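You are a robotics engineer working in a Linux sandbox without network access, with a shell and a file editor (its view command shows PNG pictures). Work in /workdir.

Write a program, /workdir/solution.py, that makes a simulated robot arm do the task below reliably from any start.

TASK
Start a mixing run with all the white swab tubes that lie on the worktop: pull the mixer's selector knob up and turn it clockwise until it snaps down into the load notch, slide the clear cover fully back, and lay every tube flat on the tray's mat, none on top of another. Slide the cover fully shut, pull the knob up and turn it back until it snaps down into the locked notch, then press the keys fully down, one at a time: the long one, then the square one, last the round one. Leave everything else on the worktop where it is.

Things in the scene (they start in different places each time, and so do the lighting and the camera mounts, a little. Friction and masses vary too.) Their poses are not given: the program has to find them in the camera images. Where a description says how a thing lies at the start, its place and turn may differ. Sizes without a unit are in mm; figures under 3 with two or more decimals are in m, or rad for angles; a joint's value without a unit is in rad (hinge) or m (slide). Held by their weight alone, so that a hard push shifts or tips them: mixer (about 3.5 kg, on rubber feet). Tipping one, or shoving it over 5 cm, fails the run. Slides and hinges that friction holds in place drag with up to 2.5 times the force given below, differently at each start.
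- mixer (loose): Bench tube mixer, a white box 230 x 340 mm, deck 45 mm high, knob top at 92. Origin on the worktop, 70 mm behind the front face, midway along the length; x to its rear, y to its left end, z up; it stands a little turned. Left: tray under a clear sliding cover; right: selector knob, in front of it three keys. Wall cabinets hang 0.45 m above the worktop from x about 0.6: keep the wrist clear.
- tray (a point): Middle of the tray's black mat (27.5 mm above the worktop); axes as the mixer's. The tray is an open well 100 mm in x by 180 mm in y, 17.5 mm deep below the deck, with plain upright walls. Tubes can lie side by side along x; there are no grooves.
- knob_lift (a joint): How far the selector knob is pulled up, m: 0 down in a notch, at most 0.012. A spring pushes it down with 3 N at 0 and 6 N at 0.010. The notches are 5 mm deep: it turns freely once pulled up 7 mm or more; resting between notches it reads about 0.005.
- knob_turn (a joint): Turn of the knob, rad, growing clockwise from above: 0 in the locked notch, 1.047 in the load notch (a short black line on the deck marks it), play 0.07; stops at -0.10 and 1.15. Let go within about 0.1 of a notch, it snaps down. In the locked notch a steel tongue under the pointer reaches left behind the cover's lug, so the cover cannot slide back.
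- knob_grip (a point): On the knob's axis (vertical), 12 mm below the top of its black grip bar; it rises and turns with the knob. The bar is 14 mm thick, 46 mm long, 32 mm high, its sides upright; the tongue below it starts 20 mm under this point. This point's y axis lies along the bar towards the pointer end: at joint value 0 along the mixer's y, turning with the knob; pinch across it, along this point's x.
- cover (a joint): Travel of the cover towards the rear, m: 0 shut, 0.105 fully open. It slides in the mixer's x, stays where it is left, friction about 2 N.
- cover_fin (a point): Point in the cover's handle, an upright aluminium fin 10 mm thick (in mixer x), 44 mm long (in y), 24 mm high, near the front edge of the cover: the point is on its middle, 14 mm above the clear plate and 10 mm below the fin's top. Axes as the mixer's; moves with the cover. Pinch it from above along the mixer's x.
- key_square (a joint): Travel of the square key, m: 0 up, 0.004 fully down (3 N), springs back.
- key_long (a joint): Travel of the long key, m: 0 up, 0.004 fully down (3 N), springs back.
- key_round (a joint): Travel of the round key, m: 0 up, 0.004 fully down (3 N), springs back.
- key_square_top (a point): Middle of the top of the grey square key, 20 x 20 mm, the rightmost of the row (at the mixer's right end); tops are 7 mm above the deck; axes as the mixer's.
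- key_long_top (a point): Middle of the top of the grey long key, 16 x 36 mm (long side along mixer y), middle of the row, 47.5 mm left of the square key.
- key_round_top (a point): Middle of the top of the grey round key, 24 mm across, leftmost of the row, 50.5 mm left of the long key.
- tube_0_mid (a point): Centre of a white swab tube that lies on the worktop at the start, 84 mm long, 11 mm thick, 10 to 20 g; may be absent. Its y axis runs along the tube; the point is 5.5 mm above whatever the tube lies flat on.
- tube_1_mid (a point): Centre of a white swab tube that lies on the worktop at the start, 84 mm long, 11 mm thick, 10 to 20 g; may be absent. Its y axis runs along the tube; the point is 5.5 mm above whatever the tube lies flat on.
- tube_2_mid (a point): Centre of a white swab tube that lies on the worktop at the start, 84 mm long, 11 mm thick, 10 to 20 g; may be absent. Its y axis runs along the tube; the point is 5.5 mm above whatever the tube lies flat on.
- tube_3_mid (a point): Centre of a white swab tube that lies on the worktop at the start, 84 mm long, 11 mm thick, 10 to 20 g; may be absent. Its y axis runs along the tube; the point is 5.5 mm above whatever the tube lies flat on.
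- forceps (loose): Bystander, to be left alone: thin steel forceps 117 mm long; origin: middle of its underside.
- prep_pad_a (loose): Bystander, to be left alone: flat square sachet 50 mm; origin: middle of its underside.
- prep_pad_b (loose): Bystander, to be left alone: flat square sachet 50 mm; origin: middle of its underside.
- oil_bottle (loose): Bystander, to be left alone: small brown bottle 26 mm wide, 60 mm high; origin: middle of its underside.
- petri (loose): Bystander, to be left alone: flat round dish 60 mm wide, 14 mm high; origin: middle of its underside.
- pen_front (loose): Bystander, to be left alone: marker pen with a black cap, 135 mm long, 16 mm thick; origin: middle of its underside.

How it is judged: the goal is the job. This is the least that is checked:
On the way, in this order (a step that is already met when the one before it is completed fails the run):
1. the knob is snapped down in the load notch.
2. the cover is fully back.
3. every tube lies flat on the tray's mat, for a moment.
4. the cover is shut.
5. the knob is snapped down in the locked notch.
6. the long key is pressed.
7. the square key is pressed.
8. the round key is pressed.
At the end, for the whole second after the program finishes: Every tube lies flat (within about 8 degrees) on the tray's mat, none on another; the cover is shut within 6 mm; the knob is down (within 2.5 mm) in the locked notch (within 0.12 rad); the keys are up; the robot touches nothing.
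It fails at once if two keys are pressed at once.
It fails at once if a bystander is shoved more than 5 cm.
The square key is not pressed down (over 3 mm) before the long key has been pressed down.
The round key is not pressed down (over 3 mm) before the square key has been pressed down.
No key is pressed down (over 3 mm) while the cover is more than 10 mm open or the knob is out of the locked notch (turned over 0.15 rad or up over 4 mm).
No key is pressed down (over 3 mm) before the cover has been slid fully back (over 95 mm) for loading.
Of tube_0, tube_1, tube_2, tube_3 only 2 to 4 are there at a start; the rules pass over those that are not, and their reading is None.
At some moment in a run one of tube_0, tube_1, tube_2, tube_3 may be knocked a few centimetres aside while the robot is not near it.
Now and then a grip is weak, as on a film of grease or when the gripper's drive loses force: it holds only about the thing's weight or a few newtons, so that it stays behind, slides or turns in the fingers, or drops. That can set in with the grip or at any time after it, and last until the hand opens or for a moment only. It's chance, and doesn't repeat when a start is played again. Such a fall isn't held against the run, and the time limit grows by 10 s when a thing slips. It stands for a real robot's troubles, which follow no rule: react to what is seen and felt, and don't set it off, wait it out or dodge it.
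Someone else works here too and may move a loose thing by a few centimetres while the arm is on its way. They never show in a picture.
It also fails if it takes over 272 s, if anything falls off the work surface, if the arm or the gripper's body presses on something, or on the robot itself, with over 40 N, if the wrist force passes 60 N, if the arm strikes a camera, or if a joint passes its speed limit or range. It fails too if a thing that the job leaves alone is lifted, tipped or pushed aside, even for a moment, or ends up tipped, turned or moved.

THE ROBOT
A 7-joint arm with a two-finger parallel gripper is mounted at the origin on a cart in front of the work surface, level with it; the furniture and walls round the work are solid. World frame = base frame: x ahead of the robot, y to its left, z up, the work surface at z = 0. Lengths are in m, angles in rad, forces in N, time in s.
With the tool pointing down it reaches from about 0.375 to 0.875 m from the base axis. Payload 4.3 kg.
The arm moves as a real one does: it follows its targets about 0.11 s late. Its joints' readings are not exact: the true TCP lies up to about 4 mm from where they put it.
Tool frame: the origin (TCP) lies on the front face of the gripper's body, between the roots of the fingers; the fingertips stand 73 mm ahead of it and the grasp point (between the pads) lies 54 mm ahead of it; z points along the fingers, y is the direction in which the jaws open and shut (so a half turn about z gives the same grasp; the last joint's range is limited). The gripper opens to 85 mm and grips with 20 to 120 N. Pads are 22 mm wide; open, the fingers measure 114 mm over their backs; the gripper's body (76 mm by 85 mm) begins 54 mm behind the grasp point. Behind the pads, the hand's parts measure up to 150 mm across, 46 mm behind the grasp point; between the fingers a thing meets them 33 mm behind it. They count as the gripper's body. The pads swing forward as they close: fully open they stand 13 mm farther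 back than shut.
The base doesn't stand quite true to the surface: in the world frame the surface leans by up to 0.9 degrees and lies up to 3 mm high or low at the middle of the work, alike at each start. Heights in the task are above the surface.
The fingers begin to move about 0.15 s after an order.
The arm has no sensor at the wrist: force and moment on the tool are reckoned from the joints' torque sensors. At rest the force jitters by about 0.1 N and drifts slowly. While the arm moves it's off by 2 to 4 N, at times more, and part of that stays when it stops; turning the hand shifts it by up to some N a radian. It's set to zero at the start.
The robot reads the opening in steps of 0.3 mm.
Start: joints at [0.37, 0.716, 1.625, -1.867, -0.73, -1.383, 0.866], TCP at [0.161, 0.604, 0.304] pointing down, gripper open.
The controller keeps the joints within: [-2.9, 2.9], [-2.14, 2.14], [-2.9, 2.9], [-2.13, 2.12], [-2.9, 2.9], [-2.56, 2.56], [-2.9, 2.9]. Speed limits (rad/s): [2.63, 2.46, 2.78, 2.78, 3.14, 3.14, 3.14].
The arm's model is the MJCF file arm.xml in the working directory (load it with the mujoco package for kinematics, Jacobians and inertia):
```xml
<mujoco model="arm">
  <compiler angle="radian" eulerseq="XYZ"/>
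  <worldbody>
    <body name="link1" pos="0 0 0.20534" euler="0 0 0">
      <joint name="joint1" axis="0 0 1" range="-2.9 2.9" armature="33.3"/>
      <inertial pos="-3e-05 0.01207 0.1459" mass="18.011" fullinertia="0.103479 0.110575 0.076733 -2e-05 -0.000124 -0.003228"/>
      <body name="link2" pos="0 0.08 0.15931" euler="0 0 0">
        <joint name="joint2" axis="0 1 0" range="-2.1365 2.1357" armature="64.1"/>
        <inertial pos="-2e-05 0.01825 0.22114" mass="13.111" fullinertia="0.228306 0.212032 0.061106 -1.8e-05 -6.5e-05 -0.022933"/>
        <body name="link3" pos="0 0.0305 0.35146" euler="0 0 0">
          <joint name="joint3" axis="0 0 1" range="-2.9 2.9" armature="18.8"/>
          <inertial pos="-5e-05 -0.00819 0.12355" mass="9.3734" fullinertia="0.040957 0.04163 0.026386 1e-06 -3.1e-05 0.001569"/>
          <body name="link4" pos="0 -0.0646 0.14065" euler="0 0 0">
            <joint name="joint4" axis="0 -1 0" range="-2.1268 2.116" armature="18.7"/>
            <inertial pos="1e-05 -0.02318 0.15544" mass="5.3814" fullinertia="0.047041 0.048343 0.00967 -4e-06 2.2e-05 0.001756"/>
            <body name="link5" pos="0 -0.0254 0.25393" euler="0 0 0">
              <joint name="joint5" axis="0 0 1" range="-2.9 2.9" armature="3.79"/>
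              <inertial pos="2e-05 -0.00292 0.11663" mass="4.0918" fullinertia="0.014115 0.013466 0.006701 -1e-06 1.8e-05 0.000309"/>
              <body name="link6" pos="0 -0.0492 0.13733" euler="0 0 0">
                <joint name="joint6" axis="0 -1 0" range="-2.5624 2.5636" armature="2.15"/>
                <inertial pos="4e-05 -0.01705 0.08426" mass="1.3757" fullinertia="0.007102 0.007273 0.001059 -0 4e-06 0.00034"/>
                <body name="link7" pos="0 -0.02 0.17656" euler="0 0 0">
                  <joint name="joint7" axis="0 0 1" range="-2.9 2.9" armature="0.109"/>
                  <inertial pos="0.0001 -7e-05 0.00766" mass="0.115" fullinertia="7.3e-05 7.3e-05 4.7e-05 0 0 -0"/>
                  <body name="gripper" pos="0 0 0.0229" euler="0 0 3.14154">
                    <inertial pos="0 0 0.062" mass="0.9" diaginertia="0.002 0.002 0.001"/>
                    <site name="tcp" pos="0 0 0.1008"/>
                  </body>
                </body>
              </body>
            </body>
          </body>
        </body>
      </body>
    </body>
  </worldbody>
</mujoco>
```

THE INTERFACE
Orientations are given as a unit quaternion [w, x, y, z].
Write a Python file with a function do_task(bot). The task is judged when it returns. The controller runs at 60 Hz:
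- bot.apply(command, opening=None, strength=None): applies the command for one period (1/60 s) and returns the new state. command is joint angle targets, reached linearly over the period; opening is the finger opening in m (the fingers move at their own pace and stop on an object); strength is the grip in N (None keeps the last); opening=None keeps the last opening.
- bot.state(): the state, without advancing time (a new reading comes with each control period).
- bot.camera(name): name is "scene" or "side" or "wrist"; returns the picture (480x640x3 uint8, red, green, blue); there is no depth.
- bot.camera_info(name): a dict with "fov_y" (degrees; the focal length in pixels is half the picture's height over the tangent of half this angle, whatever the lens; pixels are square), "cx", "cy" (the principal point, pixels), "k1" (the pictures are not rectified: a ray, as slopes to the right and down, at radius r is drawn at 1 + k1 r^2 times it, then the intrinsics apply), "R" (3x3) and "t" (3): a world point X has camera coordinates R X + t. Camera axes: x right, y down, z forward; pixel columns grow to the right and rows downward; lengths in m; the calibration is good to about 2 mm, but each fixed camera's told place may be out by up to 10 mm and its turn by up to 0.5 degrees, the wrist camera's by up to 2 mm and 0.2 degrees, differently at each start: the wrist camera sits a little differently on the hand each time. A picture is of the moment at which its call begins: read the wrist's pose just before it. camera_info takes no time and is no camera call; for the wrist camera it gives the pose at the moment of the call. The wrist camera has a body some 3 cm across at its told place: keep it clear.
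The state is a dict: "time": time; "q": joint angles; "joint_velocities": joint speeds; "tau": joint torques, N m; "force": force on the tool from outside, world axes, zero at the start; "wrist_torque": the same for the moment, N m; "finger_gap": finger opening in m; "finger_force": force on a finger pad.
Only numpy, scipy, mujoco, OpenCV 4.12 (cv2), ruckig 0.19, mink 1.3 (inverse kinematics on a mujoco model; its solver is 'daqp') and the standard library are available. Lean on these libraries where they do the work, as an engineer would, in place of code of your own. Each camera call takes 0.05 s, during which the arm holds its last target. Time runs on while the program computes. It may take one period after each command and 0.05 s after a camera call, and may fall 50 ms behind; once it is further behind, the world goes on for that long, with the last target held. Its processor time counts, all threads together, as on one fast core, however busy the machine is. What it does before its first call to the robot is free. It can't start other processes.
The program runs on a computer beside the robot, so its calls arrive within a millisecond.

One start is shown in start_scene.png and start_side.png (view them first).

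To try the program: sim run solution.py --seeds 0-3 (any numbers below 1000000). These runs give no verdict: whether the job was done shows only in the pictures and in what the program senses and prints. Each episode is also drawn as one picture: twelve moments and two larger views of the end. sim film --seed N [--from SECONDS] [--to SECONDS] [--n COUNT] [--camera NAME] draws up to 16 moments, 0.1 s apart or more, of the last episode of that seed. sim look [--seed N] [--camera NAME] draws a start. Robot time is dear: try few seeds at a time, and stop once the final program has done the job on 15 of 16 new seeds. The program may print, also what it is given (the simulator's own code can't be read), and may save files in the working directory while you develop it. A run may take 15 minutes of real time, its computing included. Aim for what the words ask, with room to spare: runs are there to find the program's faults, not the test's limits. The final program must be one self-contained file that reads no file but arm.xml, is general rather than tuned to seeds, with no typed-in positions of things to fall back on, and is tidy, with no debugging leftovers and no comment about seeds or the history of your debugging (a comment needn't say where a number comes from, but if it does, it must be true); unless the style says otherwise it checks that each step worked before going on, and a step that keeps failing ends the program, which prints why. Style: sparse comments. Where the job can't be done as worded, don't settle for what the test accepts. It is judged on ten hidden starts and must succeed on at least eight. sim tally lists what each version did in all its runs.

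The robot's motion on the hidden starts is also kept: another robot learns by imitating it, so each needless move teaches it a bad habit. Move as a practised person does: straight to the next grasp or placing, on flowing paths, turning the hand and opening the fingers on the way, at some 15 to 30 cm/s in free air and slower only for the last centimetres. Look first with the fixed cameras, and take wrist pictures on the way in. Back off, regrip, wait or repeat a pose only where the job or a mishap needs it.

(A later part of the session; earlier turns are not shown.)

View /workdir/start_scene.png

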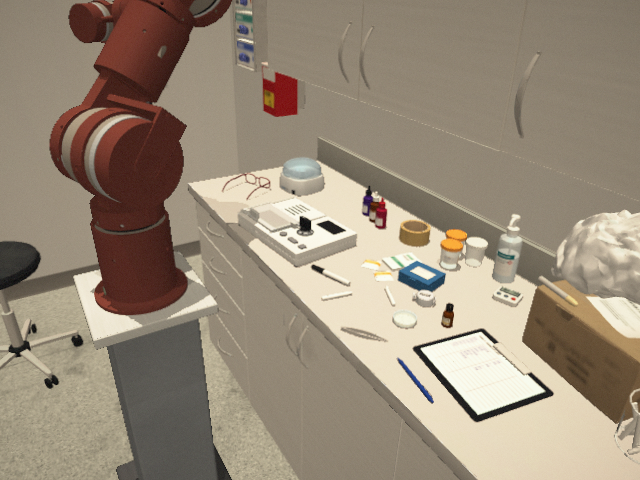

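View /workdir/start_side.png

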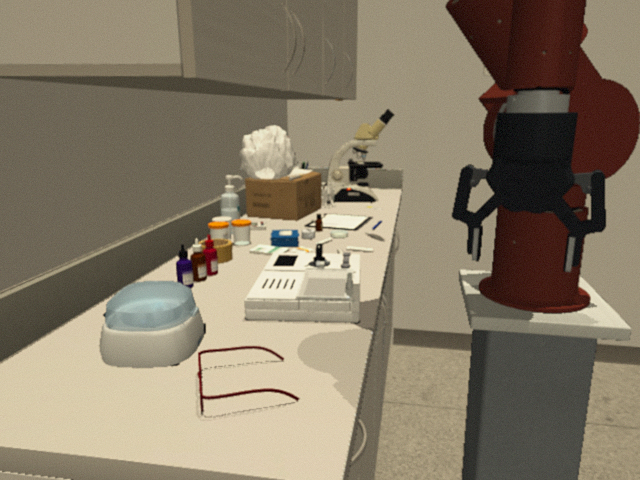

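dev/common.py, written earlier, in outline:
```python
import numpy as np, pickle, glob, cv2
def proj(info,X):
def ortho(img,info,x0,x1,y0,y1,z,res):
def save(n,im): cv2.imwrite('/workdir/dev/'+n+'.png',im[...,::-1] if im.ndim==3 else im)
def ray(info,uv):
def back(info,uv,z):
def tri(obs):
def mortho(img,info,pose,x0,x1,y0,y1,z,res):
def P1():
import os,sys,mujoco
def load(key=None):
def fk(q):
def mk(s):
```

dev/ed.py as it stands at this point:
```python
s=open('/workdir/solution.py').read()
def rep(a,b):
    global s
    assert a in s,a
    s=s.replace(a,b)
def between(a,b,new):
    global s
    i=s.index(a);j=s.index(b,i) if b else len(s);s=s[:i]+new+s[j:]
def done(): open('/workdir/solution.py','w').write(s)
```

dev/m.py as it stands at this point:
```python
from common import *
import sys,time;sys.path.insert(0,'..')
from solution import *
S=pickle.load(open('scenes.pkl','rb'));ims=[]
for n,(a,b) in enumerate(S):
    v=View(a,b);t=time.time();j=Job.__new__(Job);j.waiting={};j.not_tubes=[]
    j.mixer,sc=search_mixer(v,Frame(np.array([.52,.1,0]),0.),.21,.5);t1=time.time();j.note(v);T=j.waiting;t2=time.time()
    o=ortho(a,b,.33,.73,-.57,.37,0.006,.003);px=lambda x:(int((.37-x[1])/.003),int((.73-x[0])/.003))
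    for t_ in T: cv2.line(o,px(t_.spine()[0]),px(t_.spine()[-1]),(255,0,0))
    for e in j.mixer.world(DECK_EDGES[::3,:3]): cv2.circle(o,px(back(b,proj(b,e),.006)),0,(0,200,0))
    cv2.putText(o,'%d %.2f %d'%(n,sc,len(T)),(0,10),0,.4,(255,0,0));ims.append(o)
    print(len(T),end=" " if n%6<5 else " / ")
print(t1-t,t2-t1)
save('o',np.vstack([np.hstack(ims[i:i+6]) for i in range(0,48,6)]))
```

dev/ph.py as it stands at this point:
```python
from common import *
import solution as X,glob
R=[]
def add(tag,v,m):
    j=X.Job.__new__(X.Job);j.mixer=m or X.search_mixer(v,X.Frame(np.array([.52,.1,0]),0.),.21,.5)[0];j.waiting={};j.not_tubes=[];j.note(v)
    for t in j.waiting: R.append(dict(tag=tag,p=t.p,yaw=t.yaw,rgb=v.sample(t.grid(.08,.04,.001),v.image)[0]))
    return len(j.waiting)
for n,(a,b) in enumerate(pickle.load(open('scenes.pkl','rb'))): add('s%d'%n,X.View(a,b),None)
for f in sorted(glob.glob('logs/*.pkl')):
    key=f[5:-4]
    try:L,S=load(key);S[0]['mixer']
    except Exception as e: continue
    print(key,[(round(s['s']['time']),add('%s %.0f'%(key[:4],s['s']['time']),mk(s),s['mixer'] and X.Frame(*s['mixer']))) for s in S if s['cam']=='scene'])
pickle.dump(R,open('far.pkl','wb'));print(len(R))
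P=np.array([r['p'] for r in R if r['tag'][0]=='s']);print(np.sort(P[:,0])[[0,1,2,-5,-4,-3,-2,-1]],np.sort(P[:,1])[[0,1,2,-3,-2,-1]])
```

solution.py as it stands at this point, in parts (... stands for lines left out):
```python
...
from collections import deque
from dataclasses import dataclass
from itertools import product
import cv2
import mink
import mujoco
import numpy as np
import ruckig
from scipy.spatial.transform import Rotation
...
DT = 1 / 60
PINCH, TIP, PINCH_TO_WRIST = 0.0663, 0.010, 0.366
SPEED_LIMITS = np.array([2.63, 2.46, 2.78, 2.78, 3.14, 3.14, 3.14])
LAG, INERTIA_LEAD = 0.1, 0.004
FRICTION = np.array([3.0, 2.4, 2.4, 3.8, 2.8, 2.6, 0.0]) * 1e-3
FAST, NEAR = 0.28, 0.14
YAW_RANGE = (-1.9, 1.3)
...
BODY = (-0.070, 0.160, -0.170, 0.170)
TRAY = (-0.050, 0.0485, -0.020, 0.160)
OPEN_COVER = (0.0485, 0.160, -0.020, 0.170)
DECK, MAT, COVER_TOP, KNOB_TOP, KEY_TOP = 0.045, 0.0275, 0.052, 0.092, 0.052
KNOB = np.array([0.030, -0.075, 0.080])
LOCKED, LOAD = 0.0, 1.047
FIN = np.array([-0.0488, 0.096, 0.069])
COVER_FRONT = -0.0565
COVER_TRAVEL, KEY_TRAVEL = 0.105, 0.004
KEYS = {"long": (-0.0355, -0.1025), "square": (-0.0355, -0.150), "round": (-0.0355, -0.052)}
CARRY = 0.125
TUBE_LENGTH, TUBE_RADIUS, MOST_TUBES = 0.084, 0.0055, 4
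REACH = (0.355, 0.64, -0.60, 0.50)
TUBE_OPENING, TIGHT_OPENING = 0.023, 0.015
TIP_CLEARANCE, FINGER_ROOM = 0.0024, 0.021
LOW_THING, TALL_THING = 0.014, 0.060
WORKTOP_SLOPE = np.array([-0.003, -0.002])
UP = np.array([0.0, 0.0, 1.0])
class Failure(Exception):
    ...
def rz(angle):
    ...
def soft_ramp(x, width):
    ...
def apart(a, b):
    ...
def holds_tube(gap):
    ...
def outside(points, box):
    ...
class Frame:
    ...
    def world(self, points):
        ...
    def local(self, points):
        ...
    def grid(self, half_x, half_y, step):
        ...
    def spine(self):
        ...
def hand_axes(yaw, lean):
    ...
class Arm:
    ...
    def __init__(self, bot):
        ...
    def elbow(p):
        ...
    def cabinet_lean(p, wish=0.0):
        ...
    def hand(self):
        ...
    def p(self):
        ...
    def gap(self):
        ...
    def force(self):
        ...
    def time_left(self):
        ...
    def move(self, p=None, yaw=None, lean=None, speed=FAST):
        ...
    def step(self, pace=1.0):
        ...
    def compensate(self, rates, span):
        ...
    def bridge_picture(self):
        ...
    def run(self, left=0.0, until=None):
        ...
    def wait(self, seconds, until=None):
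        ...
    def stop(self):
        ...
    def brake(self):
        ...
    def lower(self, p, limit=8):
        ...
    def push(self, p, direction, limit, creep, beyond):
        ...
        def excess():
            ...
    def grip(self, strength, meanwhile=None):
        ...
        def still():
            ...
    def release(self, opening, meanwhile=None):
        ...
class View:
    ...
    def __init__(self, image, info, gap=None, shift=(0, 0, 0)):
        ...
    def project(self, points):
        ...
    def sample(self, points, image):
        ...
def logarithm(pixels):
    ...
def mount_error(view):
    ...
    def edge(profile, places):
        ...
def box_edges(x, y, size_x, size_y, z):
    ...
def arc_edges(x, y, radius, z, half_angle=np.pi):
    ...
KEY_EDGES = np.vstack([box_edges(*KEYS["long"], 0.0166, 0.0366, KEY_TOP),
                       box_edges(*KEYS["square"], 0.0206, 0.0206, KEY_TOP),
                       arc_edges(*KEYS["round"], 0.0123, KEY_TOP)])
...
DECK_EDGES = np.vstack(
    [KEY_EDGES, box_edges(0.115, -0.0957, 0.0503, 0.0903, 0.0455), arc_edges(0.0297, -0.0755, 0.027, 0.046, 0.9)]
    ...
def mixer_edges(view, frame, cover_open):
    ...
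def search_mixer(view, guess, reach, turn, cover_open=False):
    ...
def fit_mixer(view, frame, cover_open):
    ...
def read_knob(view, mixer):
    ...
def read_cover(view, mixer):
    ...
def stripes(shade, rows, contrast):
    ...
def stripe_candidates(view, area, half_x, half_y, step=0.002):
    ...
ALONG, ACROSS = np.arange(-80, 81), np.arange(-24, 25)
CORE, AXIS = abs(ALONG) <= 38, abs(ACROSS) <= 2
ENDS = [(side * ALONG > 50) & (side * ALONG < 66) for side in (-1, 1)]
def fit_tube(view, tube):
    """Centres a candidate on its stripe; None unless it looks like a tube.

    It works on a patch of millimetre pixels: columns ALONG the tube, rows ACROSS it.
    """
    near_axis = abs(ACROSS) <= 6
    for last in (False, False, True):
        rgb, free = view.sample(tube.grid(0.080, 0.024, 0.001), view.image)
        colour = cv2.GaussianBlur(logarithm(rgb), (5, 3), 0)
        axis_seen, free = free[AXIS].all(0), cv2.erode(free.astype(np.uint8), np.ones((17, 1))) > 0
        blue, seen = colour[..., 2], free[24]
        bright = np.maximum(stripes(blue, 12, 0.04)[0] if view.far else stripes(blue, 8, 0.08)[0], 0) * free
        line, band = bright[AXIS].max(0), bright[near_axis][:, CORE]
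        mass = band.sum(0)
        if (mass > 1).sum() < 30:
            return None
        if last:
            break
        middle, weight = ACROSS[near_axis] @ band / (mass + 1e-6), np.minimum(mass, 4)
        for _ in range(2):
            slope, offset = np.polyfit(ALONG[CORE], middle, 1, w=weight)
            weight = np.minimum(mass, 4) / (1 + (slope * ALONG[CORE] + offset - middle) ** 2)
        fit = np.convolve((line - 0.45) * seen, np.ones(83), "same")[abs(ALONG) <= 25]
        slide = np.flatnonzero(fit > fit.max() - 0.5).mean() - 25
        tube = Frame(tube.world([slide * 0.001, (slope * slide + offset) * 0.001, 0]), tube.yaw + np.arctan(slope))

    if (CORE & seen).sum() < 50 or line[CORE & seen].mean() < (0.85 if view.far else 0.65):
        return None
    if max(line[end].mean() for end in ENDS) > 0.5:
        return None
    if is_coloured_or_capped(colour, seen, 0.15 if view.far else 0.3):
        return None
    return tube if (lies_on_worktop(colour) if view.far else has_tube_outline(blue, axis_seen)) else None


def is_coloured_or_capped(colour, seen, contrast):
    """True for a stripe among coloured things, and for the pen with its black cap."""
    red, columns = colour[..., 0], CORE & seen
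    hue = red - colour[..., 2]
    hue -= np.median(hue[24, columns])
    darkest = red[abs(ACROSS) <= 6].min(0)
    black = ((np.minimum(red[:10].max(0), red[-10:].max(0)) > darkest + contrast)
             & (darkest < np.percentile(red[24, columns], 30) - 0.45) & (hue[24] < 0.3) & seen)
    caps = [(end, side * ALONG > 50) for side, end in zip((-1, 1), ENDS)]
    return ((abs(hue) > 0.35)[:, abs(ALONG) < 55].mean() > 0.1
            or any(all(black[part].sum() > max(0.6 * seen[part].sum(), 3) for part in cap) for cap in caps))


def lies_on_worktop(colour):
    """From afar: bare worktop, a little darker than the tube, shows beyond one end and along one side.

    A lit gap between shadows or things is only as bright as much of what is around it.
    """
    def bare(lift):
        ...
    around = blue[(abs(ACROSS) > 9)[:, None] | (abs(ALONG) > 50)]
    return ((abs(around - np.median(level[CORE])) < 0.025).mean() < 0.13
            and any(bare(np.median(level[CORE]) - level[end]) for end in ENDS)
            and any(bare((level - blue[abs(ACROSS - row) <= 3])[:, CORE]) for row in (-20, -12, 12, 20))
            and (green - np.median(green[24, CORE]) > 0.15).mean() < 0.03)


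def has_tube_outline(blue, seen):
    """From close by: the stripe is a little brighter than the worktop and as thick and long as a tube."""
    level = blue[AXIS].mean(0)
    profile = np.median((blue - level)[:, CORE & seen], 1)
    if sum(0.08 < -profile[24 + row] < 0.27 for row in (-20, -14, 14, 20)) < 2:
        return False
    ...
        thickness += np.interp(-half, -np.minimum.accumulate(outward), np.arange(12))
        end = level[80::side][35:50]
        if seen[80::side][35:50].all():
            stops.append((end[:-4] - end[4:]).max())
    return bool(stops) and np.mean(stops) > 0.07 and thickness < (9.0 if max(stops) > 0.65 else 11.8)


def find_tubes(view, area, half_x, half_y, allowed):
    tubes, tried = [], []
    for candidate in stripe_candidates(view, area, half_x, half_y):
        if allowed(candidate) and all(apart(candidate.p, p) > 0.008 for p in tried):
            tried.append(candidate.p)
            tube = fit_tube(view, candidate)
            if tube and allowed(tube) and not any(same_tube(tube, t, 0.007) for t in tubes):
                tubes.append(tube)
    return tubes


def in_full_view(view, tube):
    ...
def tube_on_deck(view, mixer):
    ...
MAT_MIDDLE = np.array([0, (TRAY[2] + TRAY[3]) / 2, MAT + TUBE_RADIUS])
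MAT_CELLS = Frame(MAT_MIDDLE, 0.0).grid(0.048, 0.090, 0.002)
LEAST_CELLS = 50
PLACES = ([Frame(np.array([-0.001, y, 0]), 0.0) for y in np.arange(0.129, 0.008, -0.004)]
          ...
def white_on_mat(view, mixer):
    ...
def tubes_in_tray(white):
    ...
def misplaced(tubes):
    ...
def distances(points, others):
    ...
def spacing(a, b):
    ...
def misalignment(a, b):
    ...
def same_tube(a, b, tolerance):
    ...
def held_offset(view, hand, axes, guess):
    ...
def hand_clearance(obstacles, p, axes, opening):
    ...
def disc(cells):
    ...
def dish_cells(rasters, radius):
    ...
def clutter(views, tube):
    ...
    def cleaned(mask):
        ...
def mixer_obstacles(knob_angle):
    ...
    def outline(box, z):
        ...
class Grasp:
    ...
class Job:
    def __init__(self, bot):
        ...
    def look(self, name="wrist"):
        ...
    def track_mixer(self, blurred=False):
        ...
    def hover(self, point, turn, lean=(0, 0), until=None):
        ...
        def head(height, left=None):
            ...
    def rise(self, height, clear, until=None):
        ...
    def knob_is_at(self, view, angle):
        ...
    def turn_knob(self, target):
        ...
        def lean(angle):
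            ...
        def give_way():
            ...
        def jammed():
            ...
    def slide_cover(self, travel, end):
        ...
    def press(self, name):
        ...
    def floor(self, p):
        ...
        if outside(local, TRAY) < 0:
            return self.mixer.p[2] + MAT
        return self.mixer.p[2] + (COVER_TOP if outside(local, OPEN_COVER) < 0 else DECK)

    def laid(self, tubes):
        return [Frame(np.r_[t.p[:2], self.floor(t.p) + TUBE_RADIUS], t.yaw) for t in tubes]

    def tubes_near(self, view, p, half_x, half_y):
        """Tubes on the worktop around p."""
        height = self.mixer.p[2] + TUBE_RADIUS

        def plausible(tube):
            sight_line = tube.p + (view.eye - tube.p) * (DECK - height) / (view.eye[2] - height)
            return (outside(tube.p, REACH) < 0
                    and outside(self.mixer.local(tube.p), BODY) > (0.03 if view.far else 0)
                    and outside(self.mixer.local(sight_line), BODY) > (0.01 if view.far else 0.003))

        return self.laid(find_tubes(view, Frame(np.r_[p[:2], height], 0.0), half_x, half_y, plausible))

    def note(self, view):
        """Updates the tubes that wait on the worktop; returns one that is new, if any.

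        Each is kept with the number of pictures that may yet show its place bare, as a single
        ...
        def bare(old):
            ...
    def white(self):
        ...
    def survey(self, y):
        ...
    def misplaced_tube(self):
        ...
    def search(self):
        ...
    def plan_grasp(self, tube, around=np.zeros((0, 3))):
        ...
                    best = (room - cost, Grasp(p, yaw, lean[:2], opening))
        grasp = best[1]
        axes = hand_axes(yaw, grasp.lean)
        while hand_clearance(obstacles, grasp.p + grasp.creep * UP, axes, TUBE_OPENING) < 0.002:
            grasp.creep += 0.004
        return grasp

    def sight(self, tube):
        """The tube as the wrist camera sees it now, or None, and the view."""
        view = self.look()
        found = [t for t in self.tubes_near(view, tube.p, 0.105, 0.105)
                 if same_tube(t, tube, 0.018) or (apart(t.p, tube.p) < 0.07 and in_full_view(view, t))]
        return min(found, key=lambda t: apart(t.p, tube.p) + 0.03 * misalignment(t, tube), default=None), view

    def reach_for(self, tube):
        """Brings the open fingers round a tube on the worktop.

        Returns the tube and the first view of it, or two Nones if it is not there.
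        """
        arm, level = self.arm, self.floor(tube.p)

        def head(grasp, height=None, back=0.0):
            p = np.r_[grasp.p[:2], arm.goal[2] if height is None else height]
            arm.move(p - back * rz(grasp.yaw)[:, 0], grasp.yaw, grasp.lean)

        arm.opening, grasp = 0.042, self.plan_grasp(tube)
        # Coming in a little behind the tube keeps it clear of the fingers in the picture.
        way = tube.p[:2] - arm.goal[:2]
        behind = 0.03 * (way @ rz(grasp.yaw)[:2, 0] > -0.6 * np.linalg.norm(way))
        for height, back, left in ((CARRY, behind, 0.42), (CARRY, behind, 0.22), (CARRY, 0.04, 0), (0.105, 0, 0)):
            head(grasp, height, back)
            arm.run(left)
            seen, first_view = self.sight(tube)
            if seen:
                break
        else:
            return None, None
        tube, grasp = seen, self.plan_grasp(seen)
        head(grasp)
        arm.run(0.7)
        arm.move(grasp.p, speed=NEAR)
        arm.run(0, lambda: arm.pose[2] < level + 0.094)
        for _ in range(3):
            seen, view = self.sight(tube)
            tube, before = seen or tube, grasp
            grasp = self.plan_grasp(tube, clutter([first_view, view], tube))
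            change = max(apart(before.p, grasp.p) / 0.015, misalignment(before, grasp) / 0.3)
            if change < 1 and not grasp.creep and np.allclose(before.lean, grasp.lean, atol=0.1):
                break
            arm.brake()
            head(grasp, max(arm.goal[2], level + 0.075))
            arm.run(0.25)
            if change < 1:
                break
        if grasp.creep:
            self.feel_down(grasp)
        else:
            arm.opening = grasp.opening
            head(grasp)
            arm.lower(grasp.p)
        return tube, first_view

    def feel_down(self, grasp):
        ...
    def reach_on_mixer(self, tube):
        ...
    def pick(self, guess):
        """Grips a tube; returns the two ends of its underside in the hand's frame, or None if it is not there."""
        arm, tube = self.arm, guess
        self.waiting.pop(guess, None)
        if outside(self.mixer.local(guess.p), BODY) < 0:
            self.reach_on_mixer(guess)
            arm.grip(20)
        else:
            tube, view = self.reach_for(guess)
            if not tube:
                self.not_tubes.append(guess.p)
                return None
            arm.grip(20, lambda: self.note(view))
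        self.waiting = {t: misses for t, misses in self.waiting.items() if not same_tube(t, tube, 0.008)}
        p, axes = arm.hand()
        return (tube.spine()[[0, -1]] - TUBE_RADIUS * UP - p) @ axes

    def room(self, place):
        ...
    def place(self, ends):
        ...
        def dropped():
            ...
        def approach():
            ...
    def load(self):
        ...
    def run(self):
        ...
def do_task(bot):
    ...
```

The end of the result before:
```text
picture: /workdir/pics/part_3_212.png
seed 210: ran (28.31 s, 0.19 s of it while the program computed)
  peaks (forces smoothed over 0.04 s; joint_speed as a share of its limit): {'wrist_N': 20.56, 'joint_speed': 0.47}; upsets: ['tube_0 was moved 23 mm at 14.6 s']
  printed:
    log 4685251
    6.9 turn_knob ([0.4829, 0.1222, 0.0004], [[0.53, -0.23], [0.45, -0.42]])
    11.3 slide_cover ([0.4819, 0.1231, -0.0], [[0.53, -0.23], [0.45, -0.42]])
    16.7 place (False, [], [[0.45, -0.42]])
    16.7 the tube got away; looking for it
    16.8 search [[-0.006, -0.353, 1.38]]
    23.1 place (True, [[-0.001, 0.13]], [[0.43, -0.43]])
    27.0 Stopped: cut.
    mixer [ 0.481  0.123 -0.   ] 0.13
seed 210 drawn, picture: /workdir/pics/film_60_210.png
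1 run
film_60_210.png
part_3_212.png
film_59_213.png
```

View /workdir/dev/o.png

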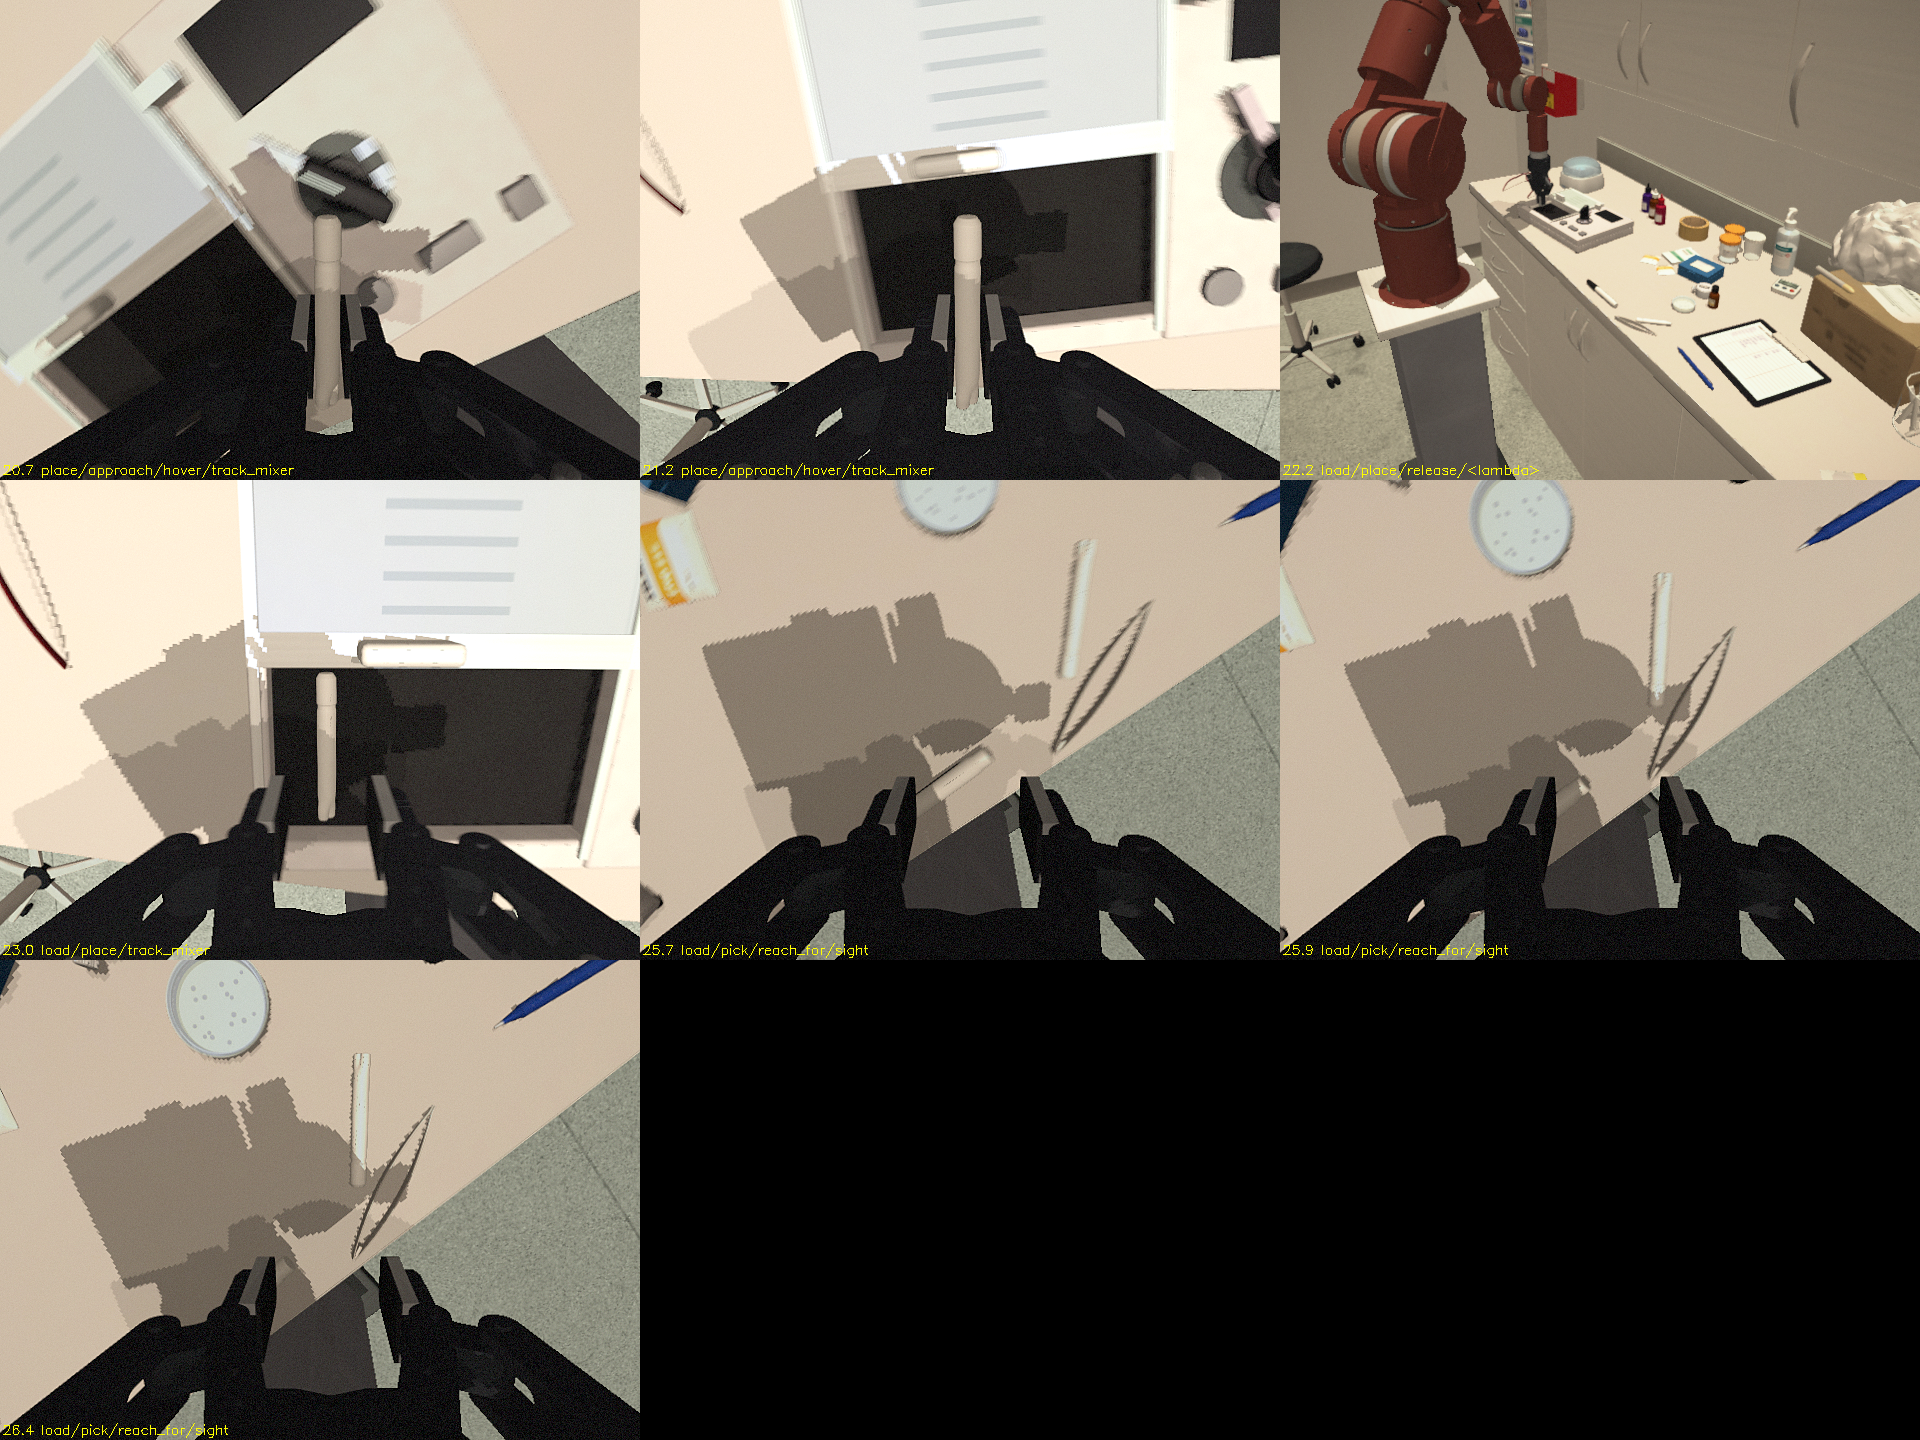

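```bash
cd /workdir/dev && cat > why.py <<'EOF'
from common import *
import solution as X
def trace(v,c):
    out=[]
    def tr(f,e,a):
        if f.f_code.co_name in('fit_tube','has_tube_outline','is_coloured_or_capped','lies_on_worktop'):
            def loc(f,e,a):
                if e=='return':out.append((f.f_code.co_name,f.f_lineno,bool(a),dict(f.f_locals)))
                return loc
            return loc
    sys.settrace(tr);r=X.fit_tube(v,c);sys.settrace(None);return r,out
if __name__=='__main__':
  L,S=load(sys.argv[1]);T=[]
  for s in S:
    if s['cam']=='wrist' and 'sight' in s['where'] and s['s']['time']>float(sys.argv[2]):
        v=mk(s)
        for c in X.stripe_candidates(v,X.Frame(np.r_[v.eye[:2],.0055],0.),.15,.15)[:3]:
            r,o=trace(v,c);print(round(s['s']['time'],1),c.p.round(3),[(a,b,c) for a,b,c,_ in o],{k:np.round(d[k],2) for *_,d in o for k in('thickness','stops') if k in d})
            T.append(cv2.resize(o[-1][3]['rgb'],None,fx=3,fy=3))
  T+=[T[0]*0]*(-len(T)%3);save('o',np.vstack([np.hstack(T[i:i+3]) for i in range(0,len(T),3)]))
EOF
python why.py 4685251 24; grep -n "" ../solution.py | sed -n 508,592p
```

View /workdir/dev/o.png

View /workdir/pics/part_3_212.png

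```text
25.7 [ 0.425 -0.458  0.006] [('fit_tube', 539, False)] {}
25.7 [ 0.407 -0.44   0.006] [('fit_tube', 539, False)] {}
25.7 [ 0.405 -0.438  0.006] [('fit_tube', 539, False)] {}
25.9 [ 0.425 -0.455  0.006] [('fit_tube', 539, False)] {}
25.9 [ 0.411 -0.443  0.006] [('fit_tube', 539, False)] {}
25.9 [ 0.377 -0.439  0.006] [('is_coloured_or_capped', 554, False), ('has_tube_outline', 580, False), ('fit_tube', 542, False)] {}
26.4 [ 0.423 -0.453  0.006] [('fit_tube', 539, False)] {}
26.4 [ 0.437 -0.465  0.006] [('fit_tube', 539, False)] {}
26.4 [ 0.381 -0.445  0.006] [('is_coloured_or_capped', 554, False), ('has_tube_outline', 580, False), ('fit_tube', 542, False)] {}
508:
509:
510:def fit_tube(view, tube):
511:    """Centres a candidate on its stripe; None unless it looks like a tube.
512:
513:    It works on a patch of millimetre pixels: columns ALONG the tube, rows ACROSS it.
514:    """
515:    near_axis = abs(ACROSS) <= 6
516:    for last in (False, False, True):
517:        rgb, free = view.sample(tube.grid(0.080, 0.024, 0.001), view.image)
518:        colour = cv2.GaussianBlur(logarithm(rgb), (5, 3), 0)
519:        axis_seen, free = free[AXIS].all(0), cv2.erode(free.astype(np.uint8), np.ones((17, 1))) > 0
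520:        blue, seen = colour[..., 2], free[24]
521:        bright = np.maximum(stripes(blue, 12, 0.04)[0] if view.far else stripes(blue, 8, 0.08)[0], 0) * free
522:        line, band = bright[AXIS].max(0), bright[near_axis][:, CORE]
523:        mass = band.sum(0)
524:        if (mass > 1).sum() < 30:
525:            return None
526:        if last:
527:            break
528:        middle, weight = ACROSS[near_axis] @ band / (mass + 1e-6), np.minimum(mass, 4)
529:        for _ in range(2):
530:            slope, offset = np.polyfit(ALONG[CORE], middle, 1, w=weight)
531:            weight = np.minimum(mass, 4) / (1 + (slope * ALONG[CORE] + offset - middle) ** 2)
532:        fit = np.convolve((line - 0.45) * seen, np.ones(83), "same")[abs(ALONG) <= 25]
533:        slide = np.flatnonzero(fit > fit.max() - 0.5).mean() - 25
534:        tube = Frame(tube.world([slide * 0.001, (slope * slide + offset) * 0.001, 0]), tube.yaw + np.arctan(slope))
535:
536:    if (CORE & seen).sum() < 50 or line[CORE & seen].mean() < (0.85 if view.far else 0.65):
537:        return None
538:    if max(line[end].mean() for end in ENDS) > 0.5:
539:        return None
540:    if is_coloured_or_capped(colour, seen, 0.15 if view.far else 0.3):
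541:        return None
542:    return tube if (lies_on_worktop(colour) if view.far else has_tube_outline(blue, axis_seen)) else None
543:
544:
545:def is_coloured_or_capped(colour, seen, contrast):
546:    """True for a stripe among coloured things, and for the pen with its black cap."""
547:    red, columns = colour[..., 0], CORE & seen
548:    hue = red - colour[..., 2]
549:    hue -= np.median(hue[24, columns])
550:    darkest = red[abs(ACROSS) <= 6].min(0)
551:    black = ((np.minimum(red[:10].max(0), red[-10:].max(0)) > darkest + contrast)
552:             & (darkest < np.percentile(red[24, columns], 30) - 0.45) & (hue[24] < 0.3) & seen)
553:    caps = [(end, side * ALONG > 50) for side, end in zip((-1, 1), ENDS)]
554:    return ((abs(hue) > 0.35)[:, abs(ALONG) < 55].mean() > 0.1
555:            or any(all(black[part].sum() > max(0.6 * seen[part].sum(), 3) for part in cap) for cap in caps))
556:
557:
558:def lies_on_worktop(colour):
559:    """From afar: bare worktop, a little darker than the tube, shows beyond one end and along one side.
560:
561:    A lit gap between shadows or things is only as bright as much of what is around it.
562:    """
563:    def bare(lift):
564:        return ((lift > 0.02) & (lift < 0.4)).mean() > 0.55
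565:
566:    blue, green = colour[..., 2], colour[..., 1] - colour[..., 0]
567:    level = blue[AXIS].max(0)
568:    around = blue[(abs(ACROSS) > 9)[:, None] | (abs(ALONG) > 50)]
569:    return ((abs(around - np.median(level[CORE])) < 0.025).mean() < 0.13
570:            and any(bare(np.median(level[CORE]) - level[end]) for end in ENDS)
571:            and any(bare((level - blue[abs(ACROSS - row) <= 3])[:, CORE]) for row in (-20, -12, 12, 20))
572:            and (green - np.median(green[24, CORE]) > 0.15).mean() < 0.03)
573:
574:
575:def has_tube_outline(blue, seen):
576:    """From close by: the stripe is a little brighter than the worktop and as thick and long as a tube."""
577:    level = blue[AXIS].mean(0)
578:    profile = np.median((blue - level)[:, CORE & seen], 1)
579:    if sum(0.08 < -profile[24 + row] < 0.27 for row in (-20, -14, 14, 20)) < 2:
580:        return False
581:    thickness, stops = 0.0, []
582:    for side in (-1, 1):
583:        outward = profile[24::side][:12].copy()
584:        outward[:outward[:4].argmax()] = outward[:4].max()
585:        half = (outward[0] + outward[5:].min()) / 2
586:        thickness += np.interp(-half, -np.minimum.accumulate(outward), np.arange(12))
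587:        end = level[80::side][35:50]
588:        if seen[80::side][35:50].all():
589:            stops.append((end[:-4] - end[4:]).max())
590:    return bool(stops) and np.mean(stops) > 0.07 and thickness < (9.0 if max(stops) > 0.65 else 11.8)
591:
592:
```

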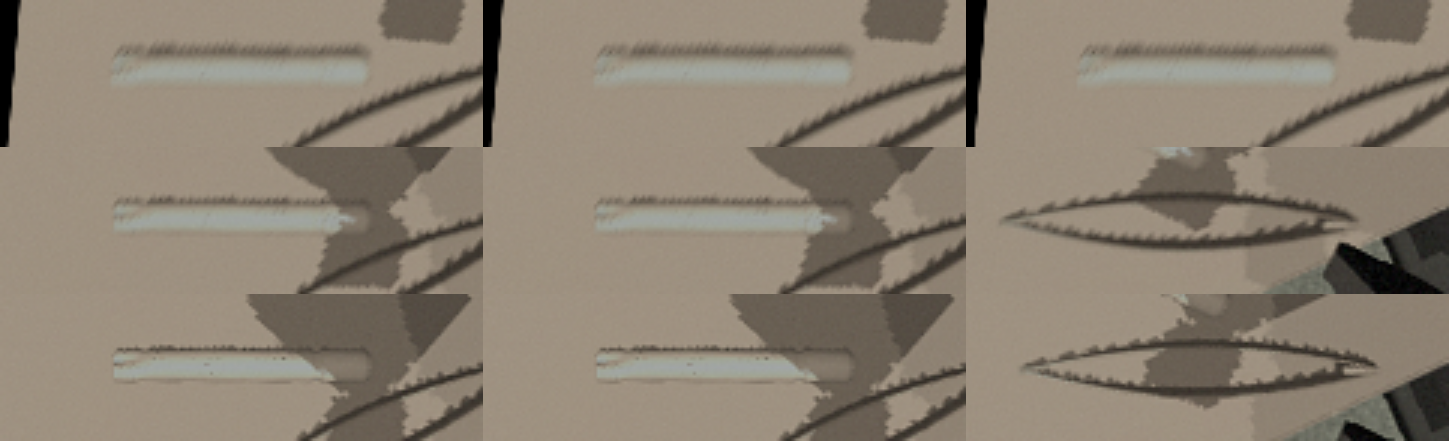

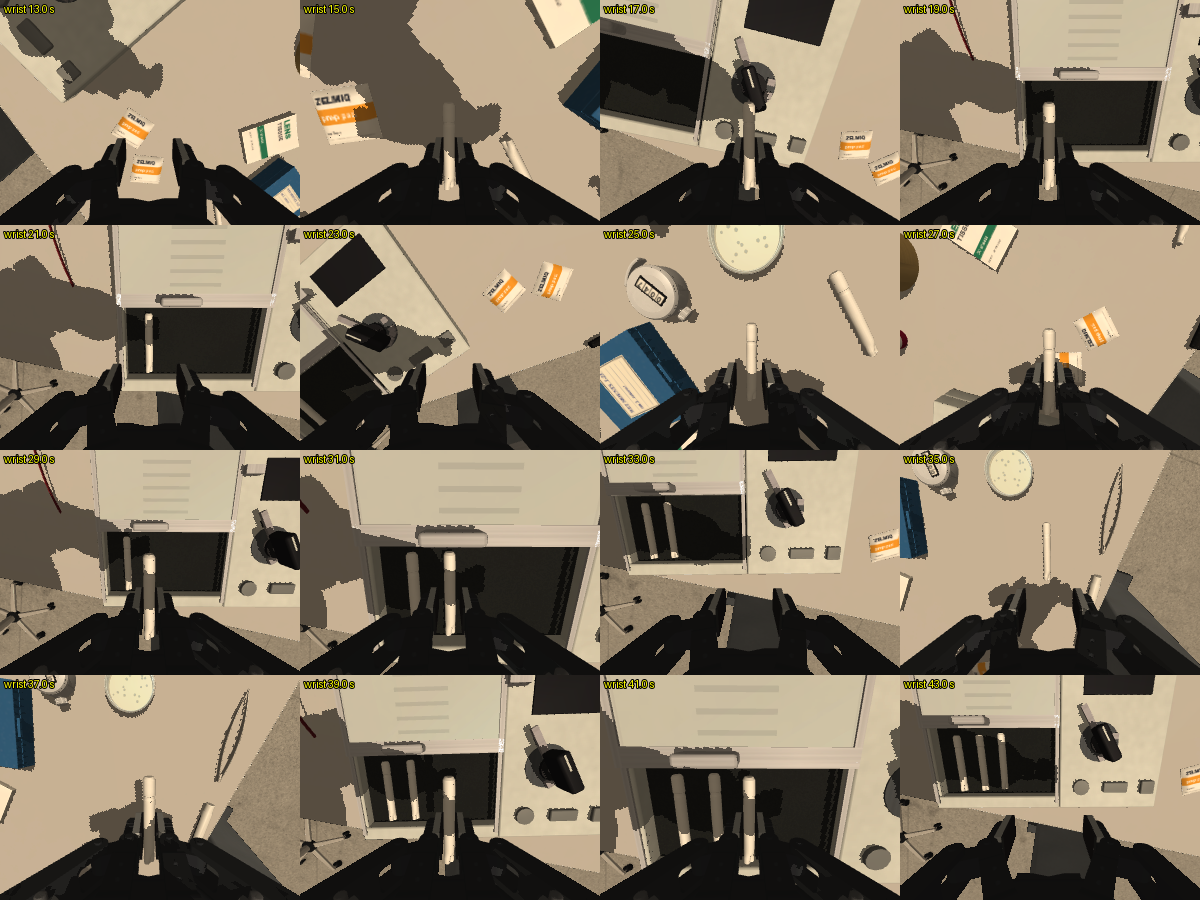

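```bash
cd /workdir/dev && cat > e17.py <<'EOF'
from ed import *
rep('''def fit_tube(view, tube):
    """Centres a candidate on its stripe; None unless it looks like a tube.

    It works on a patch of millimetre pixels: columns ALONG the tube, rows ACROSS it.
''','''def fit_tube(view, tube, strict):
    """Centres a candidate on its stripe; None unless it looks like a tube and, if `strict`, lies clear of others.

    It works on a patch of millimetre pixels: columns ALONG the tube, rows ACROSS it.
''')
between('''    if max(line[end].mean() for end in ENDS) > 0.5:''','''def lies_on_worktop''','''    runs_on = any(np.minimum.accumulate(line[80::side][42:66])[8:].mean() > 0.4 for side in (-1, 1))
    hue = colour[..., 0] - blue
    hue -= np.median(hue[24, CORE & seen])
    among_colours = (abs(hue) > 0.35)[:, abs(ALONG) < 55].mean() > 0.1
    if (strict and (runs_on or among_colours)) or has_cap(colour[..., 0], hue, seen, 0.15 if view.far else 0.3):
        return None
    return tube if (lies_on_worktop(colour) if view.far else has_tube_outline(blue, axis_seen, strict)) else None


def has_cap(red, hue, seen, contrast):
    """True for the pen, which has a black cap at one end."""
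    darkest = red[abs(ACROSS) <= 6].min(0)
    black = ((np.minimum(red[:10].max(0), red[-10:].max(0)) > darkest + contrast)
             & (darkest < np.percentile(red[24, CORE & seen], 30) - 0.45) & (hue[24] < 0.3) & seen)
    caps = [(end, side * ALONG > 50) for side, end in zip((-1, 1), ENDS)]
    return any(all(black[part].sum() > max(0.6 * seen[part].sum(), 3) for part in cap) for cap in caps)


''')
rep("def has_tube_outline(blue, seen):","def has_tube_outline(blue, seen, strict):")
rep("    return bool(stops) and np.mean(stops) > 0.07 and thickness < (9.0 if max(stops) > 0.65 else 11.8)",
"""    return (bool(stops) and (np.mean(stops) if strict else max(stops)) > 0.07
            and thickness < (9.0 if max(stops) > 0.65 else 11.8))""")
rep("def find_tubes(view, area, half_x, half_y, allowed):","def find_tubes(view, area, half_x, half_y, allowed, strict):")
rep("tube = fit_tube(view, candidate)","tube = fit_tube(view, candidate, strict)")
rep("def tubes_near(self, view, p, half_x, half_y):","def tubes_near(self, view, p, half_x, half_y, strict=True):")
rep("half_x, half_y, plausible))","half_x, half_y, plausible, strict))")
rep("def sight(self, tube):","def sight(self, tube, strict=True):")
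rep("self.tubes_near(view, tube.p, 0.105, 0.105)","self.tubes_near(view, tube.p, 0.105, 0.105, strict)")
rep("def reach_for(self, tube):","def reach_for(self, tube, doubtful):")
rep("seen, first_view = self.sight(tube)","seen, first_view = self.sight(tube, strict=doubtful or left > 0)")
rep("        self.waiting.pop(guess, None)\n","        doubtful = self.waiting.pop(guess, np.inf) < np.inf\n")
rep("self.reach_for(guess)","self.reach_for(guess, doubtful)")
done()
EOF
cp ../solution.py v28.py; python e17.py; python m.py; python ph.py | tail -34 | head -31; cat > gal3.py <<'EOF'
from common import *
import solution as X,v28 as O,glob
T=[];n=0
for f in sorted(glob.glob('logs/*.pkl')):
  key=f[5:-4]
  try:L,S=load(key);S[0]['mixer']
  except Exception: continue
  for s in S[2:]:
    if s['cam']!='wrist' or not('sight' in s['where'] or 'search' in s['where']):continue
    v=mk(s);r=[]
    for M,a in((O,()),(X,(True,)),(X,(False,))):
        j=M.Job.__new__(M.Job);j.mixer=M.Frame(*s['mixer']);r.append(j.tubes_near(v,v.eye,.2,.22,*a))
    n+=len(r[0])
    for tag,A,B in(('NEW',r[1],r[0]),('LOST',r[0],r[1]),('len',r[2],r[1])):
      for t in A:
        if not any(X.same_tube(t,b,.007) for b in B):
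          im=cv2.resize(np.clip(v.sample(t.grid(.08,.024,.001),v.image)[0]*1.2,0,255).astype(np.uint8),(240,72));cv2.putText(im,'%s %s %.0f %s'%(tag,key[:5],s['s']['time'],'F'*int(X.in_full_view(v,t))),(0,10),0,.4,(255,0,0));T.append(im)
print(n,len(T));T+=[T[0]*0]*(-len(T)%8);save('o',np.vstack([np.hstack(T[i:i+8]) for i in range(0,len(T),8)]))
EOF
python gal3.py; cp o.png o2.png; (echo CUT=21.5; cat cut.py) > h1.py; ./go 212 dev/h1.py
```

View /workdir/dev/o2.png

```text
3 4 4 4 3 2 / 2 4 3 4 3 4 / 2 2 2 4 4 2 / 3 5 3 2 2 3 / 3 4 3 2 2 3 / 4 3 3 4 3 4 / 4 3 4 3 3 4 / 3 3 2 4 4 4 / 0.321913480758667 0.0775604248046875
1 [(0, 4), (16, 4), (26, 3), (37, 2), (48, 1), (52, 1), (62, 0)]
4685251 [(0, 2), (7, 2), (11, 2), (22, 1)]
4687590 [(0, 3), (11, 3), (16, 2), (24, 2), (31, 1), (32, 1), (39, 1), (50, 0)]
4702155 [(0, 4), (11, 4), (18, 3), (24, 2), (29, 2), (38, 1), (47, 0)]
4716988 [(0, 3), (11, 3)]
4749319 [(0, 3), (11, 3), (19, 2), (28, 1), (37, 0)]
4757494 [(0, 4), (11, 4), (18, 3), (26, 2), (32, 0), (38, 1), (46, 0)]
4760730 [(0, 2), (11, 2), (18, 1), (27, 0)]
4775157 [(0, 2), (11, 2), (19, 1), (28, 0)]
4790053 [(0, 5), (11, 4)]
4804404 [(0, 3), (18, 3), (25, 2), (33, 1), (41, 0)]
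4805386 [(0, 3), (11, 3), (19, 2), (29, 1), (38, 0)]
4819787 [(0, 2), (11, 2), (18, 1), (27, 0)]
4844018 [(0, 4), (11, 4), (18, 3), (26, 2), (34, 1), (43, 0)]
4857926 [(0, 3), (11, 3), (19, 2)]
4866846 [(0, 4), (11, 4), (19, 3), (28, 2), (37, 1), (46, 0)]
4871453 [(0, 4), (11, 4), (18, 3), (25, 2), (34, 1), (43, 0)]
4898421 [(0, 4), (11, 4), (16, 3), (17, 3), (24, 3), (31, 2), (38, 1), (50, 0), (51, 0), (57, 0), (69, 0)]
4963623 [(0, 2), (11, 2), (15, 2), (21, 1), (29, 0), (34, 0), (37, 2), (41, 0), (45, 0), (47, 1), (50, 0)]
d1 [(0, 4), (11, 4), (16, 3), (17, 3), (18, 3), (20, 3), (21, 3), (22, 3)]
d3 [(0, 3), (11, 3), (16, 2), (23, 1), (24, 1), (25, 1), (26, 1), (28, 1), (29, 1), (32, 1), (40, 0)]
e1 [(0, 4), (11, 4), (16, 3), (17, 3), (23, 3), (24, 3), (31, 3), (38, 2)]
e3 [(0, 3), (11, 3), (16, 2), (24, 2), (31, 1), (32, 1), (39, 1), (50, 0)]
f1 [(0, 4), (11, 4), (16, 3), (17, 3), (24, 3), (31, 2), (38, 1), (50, 0), (51, 0), (57, 0), (69, 0)]
o4702155 [(0, 4), (11, 4), (18, 3), (24, 2), (29, 2), (38, 1), (47, 0)]
o4804404 [(0, 3), (23, 3), (33, 2), (43, 1), (44, 1), (45, 1), (52, 1), (58, 1), (64, 1), (71, 1), (77, 1), (83, 1), (89, 1), (95, 1), (102, 1), (108, 1)]
o4898421 [(0, 4), (11, 4), (20, 3), (31, 2), (42, 1)]
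505
[0.39198331 0.41162899 0.4122123  0.55455928 0.5596144  0.56097079
 0.57019935 0.62653224] [-0.46733882 -0.46025279 -0.45522289 -0.08297103 -0.07368555 -0.02437544]
243 9
seed 212: ran (22.81 s, 0.19 s of it while the program computed)
  peaks (forces smoothed over 0.04 s; joint_speed as a share of its limit): {'wrist_N': 15.08, 'joint_speed': 0.45}
  printed:
    log 4725469
    6.9 turn_knob ([0.467, 0.1647, 0.0002], [[0.55, -0.33], [0.45, -0.35], [0.52, -0.26]])
    11.3 slide_cover ([0.468, 0.1629, -0.0004], [[0.55, -0.33], [0.45, -0.36], [0.52, -0.26]])
    21.5 Stopped: cut.
    mixer [ 0.464  0.165 -0.   ] 0.23
seed 212 drawn, picture: /workdir/pics/film_61_212.png
1 run
```

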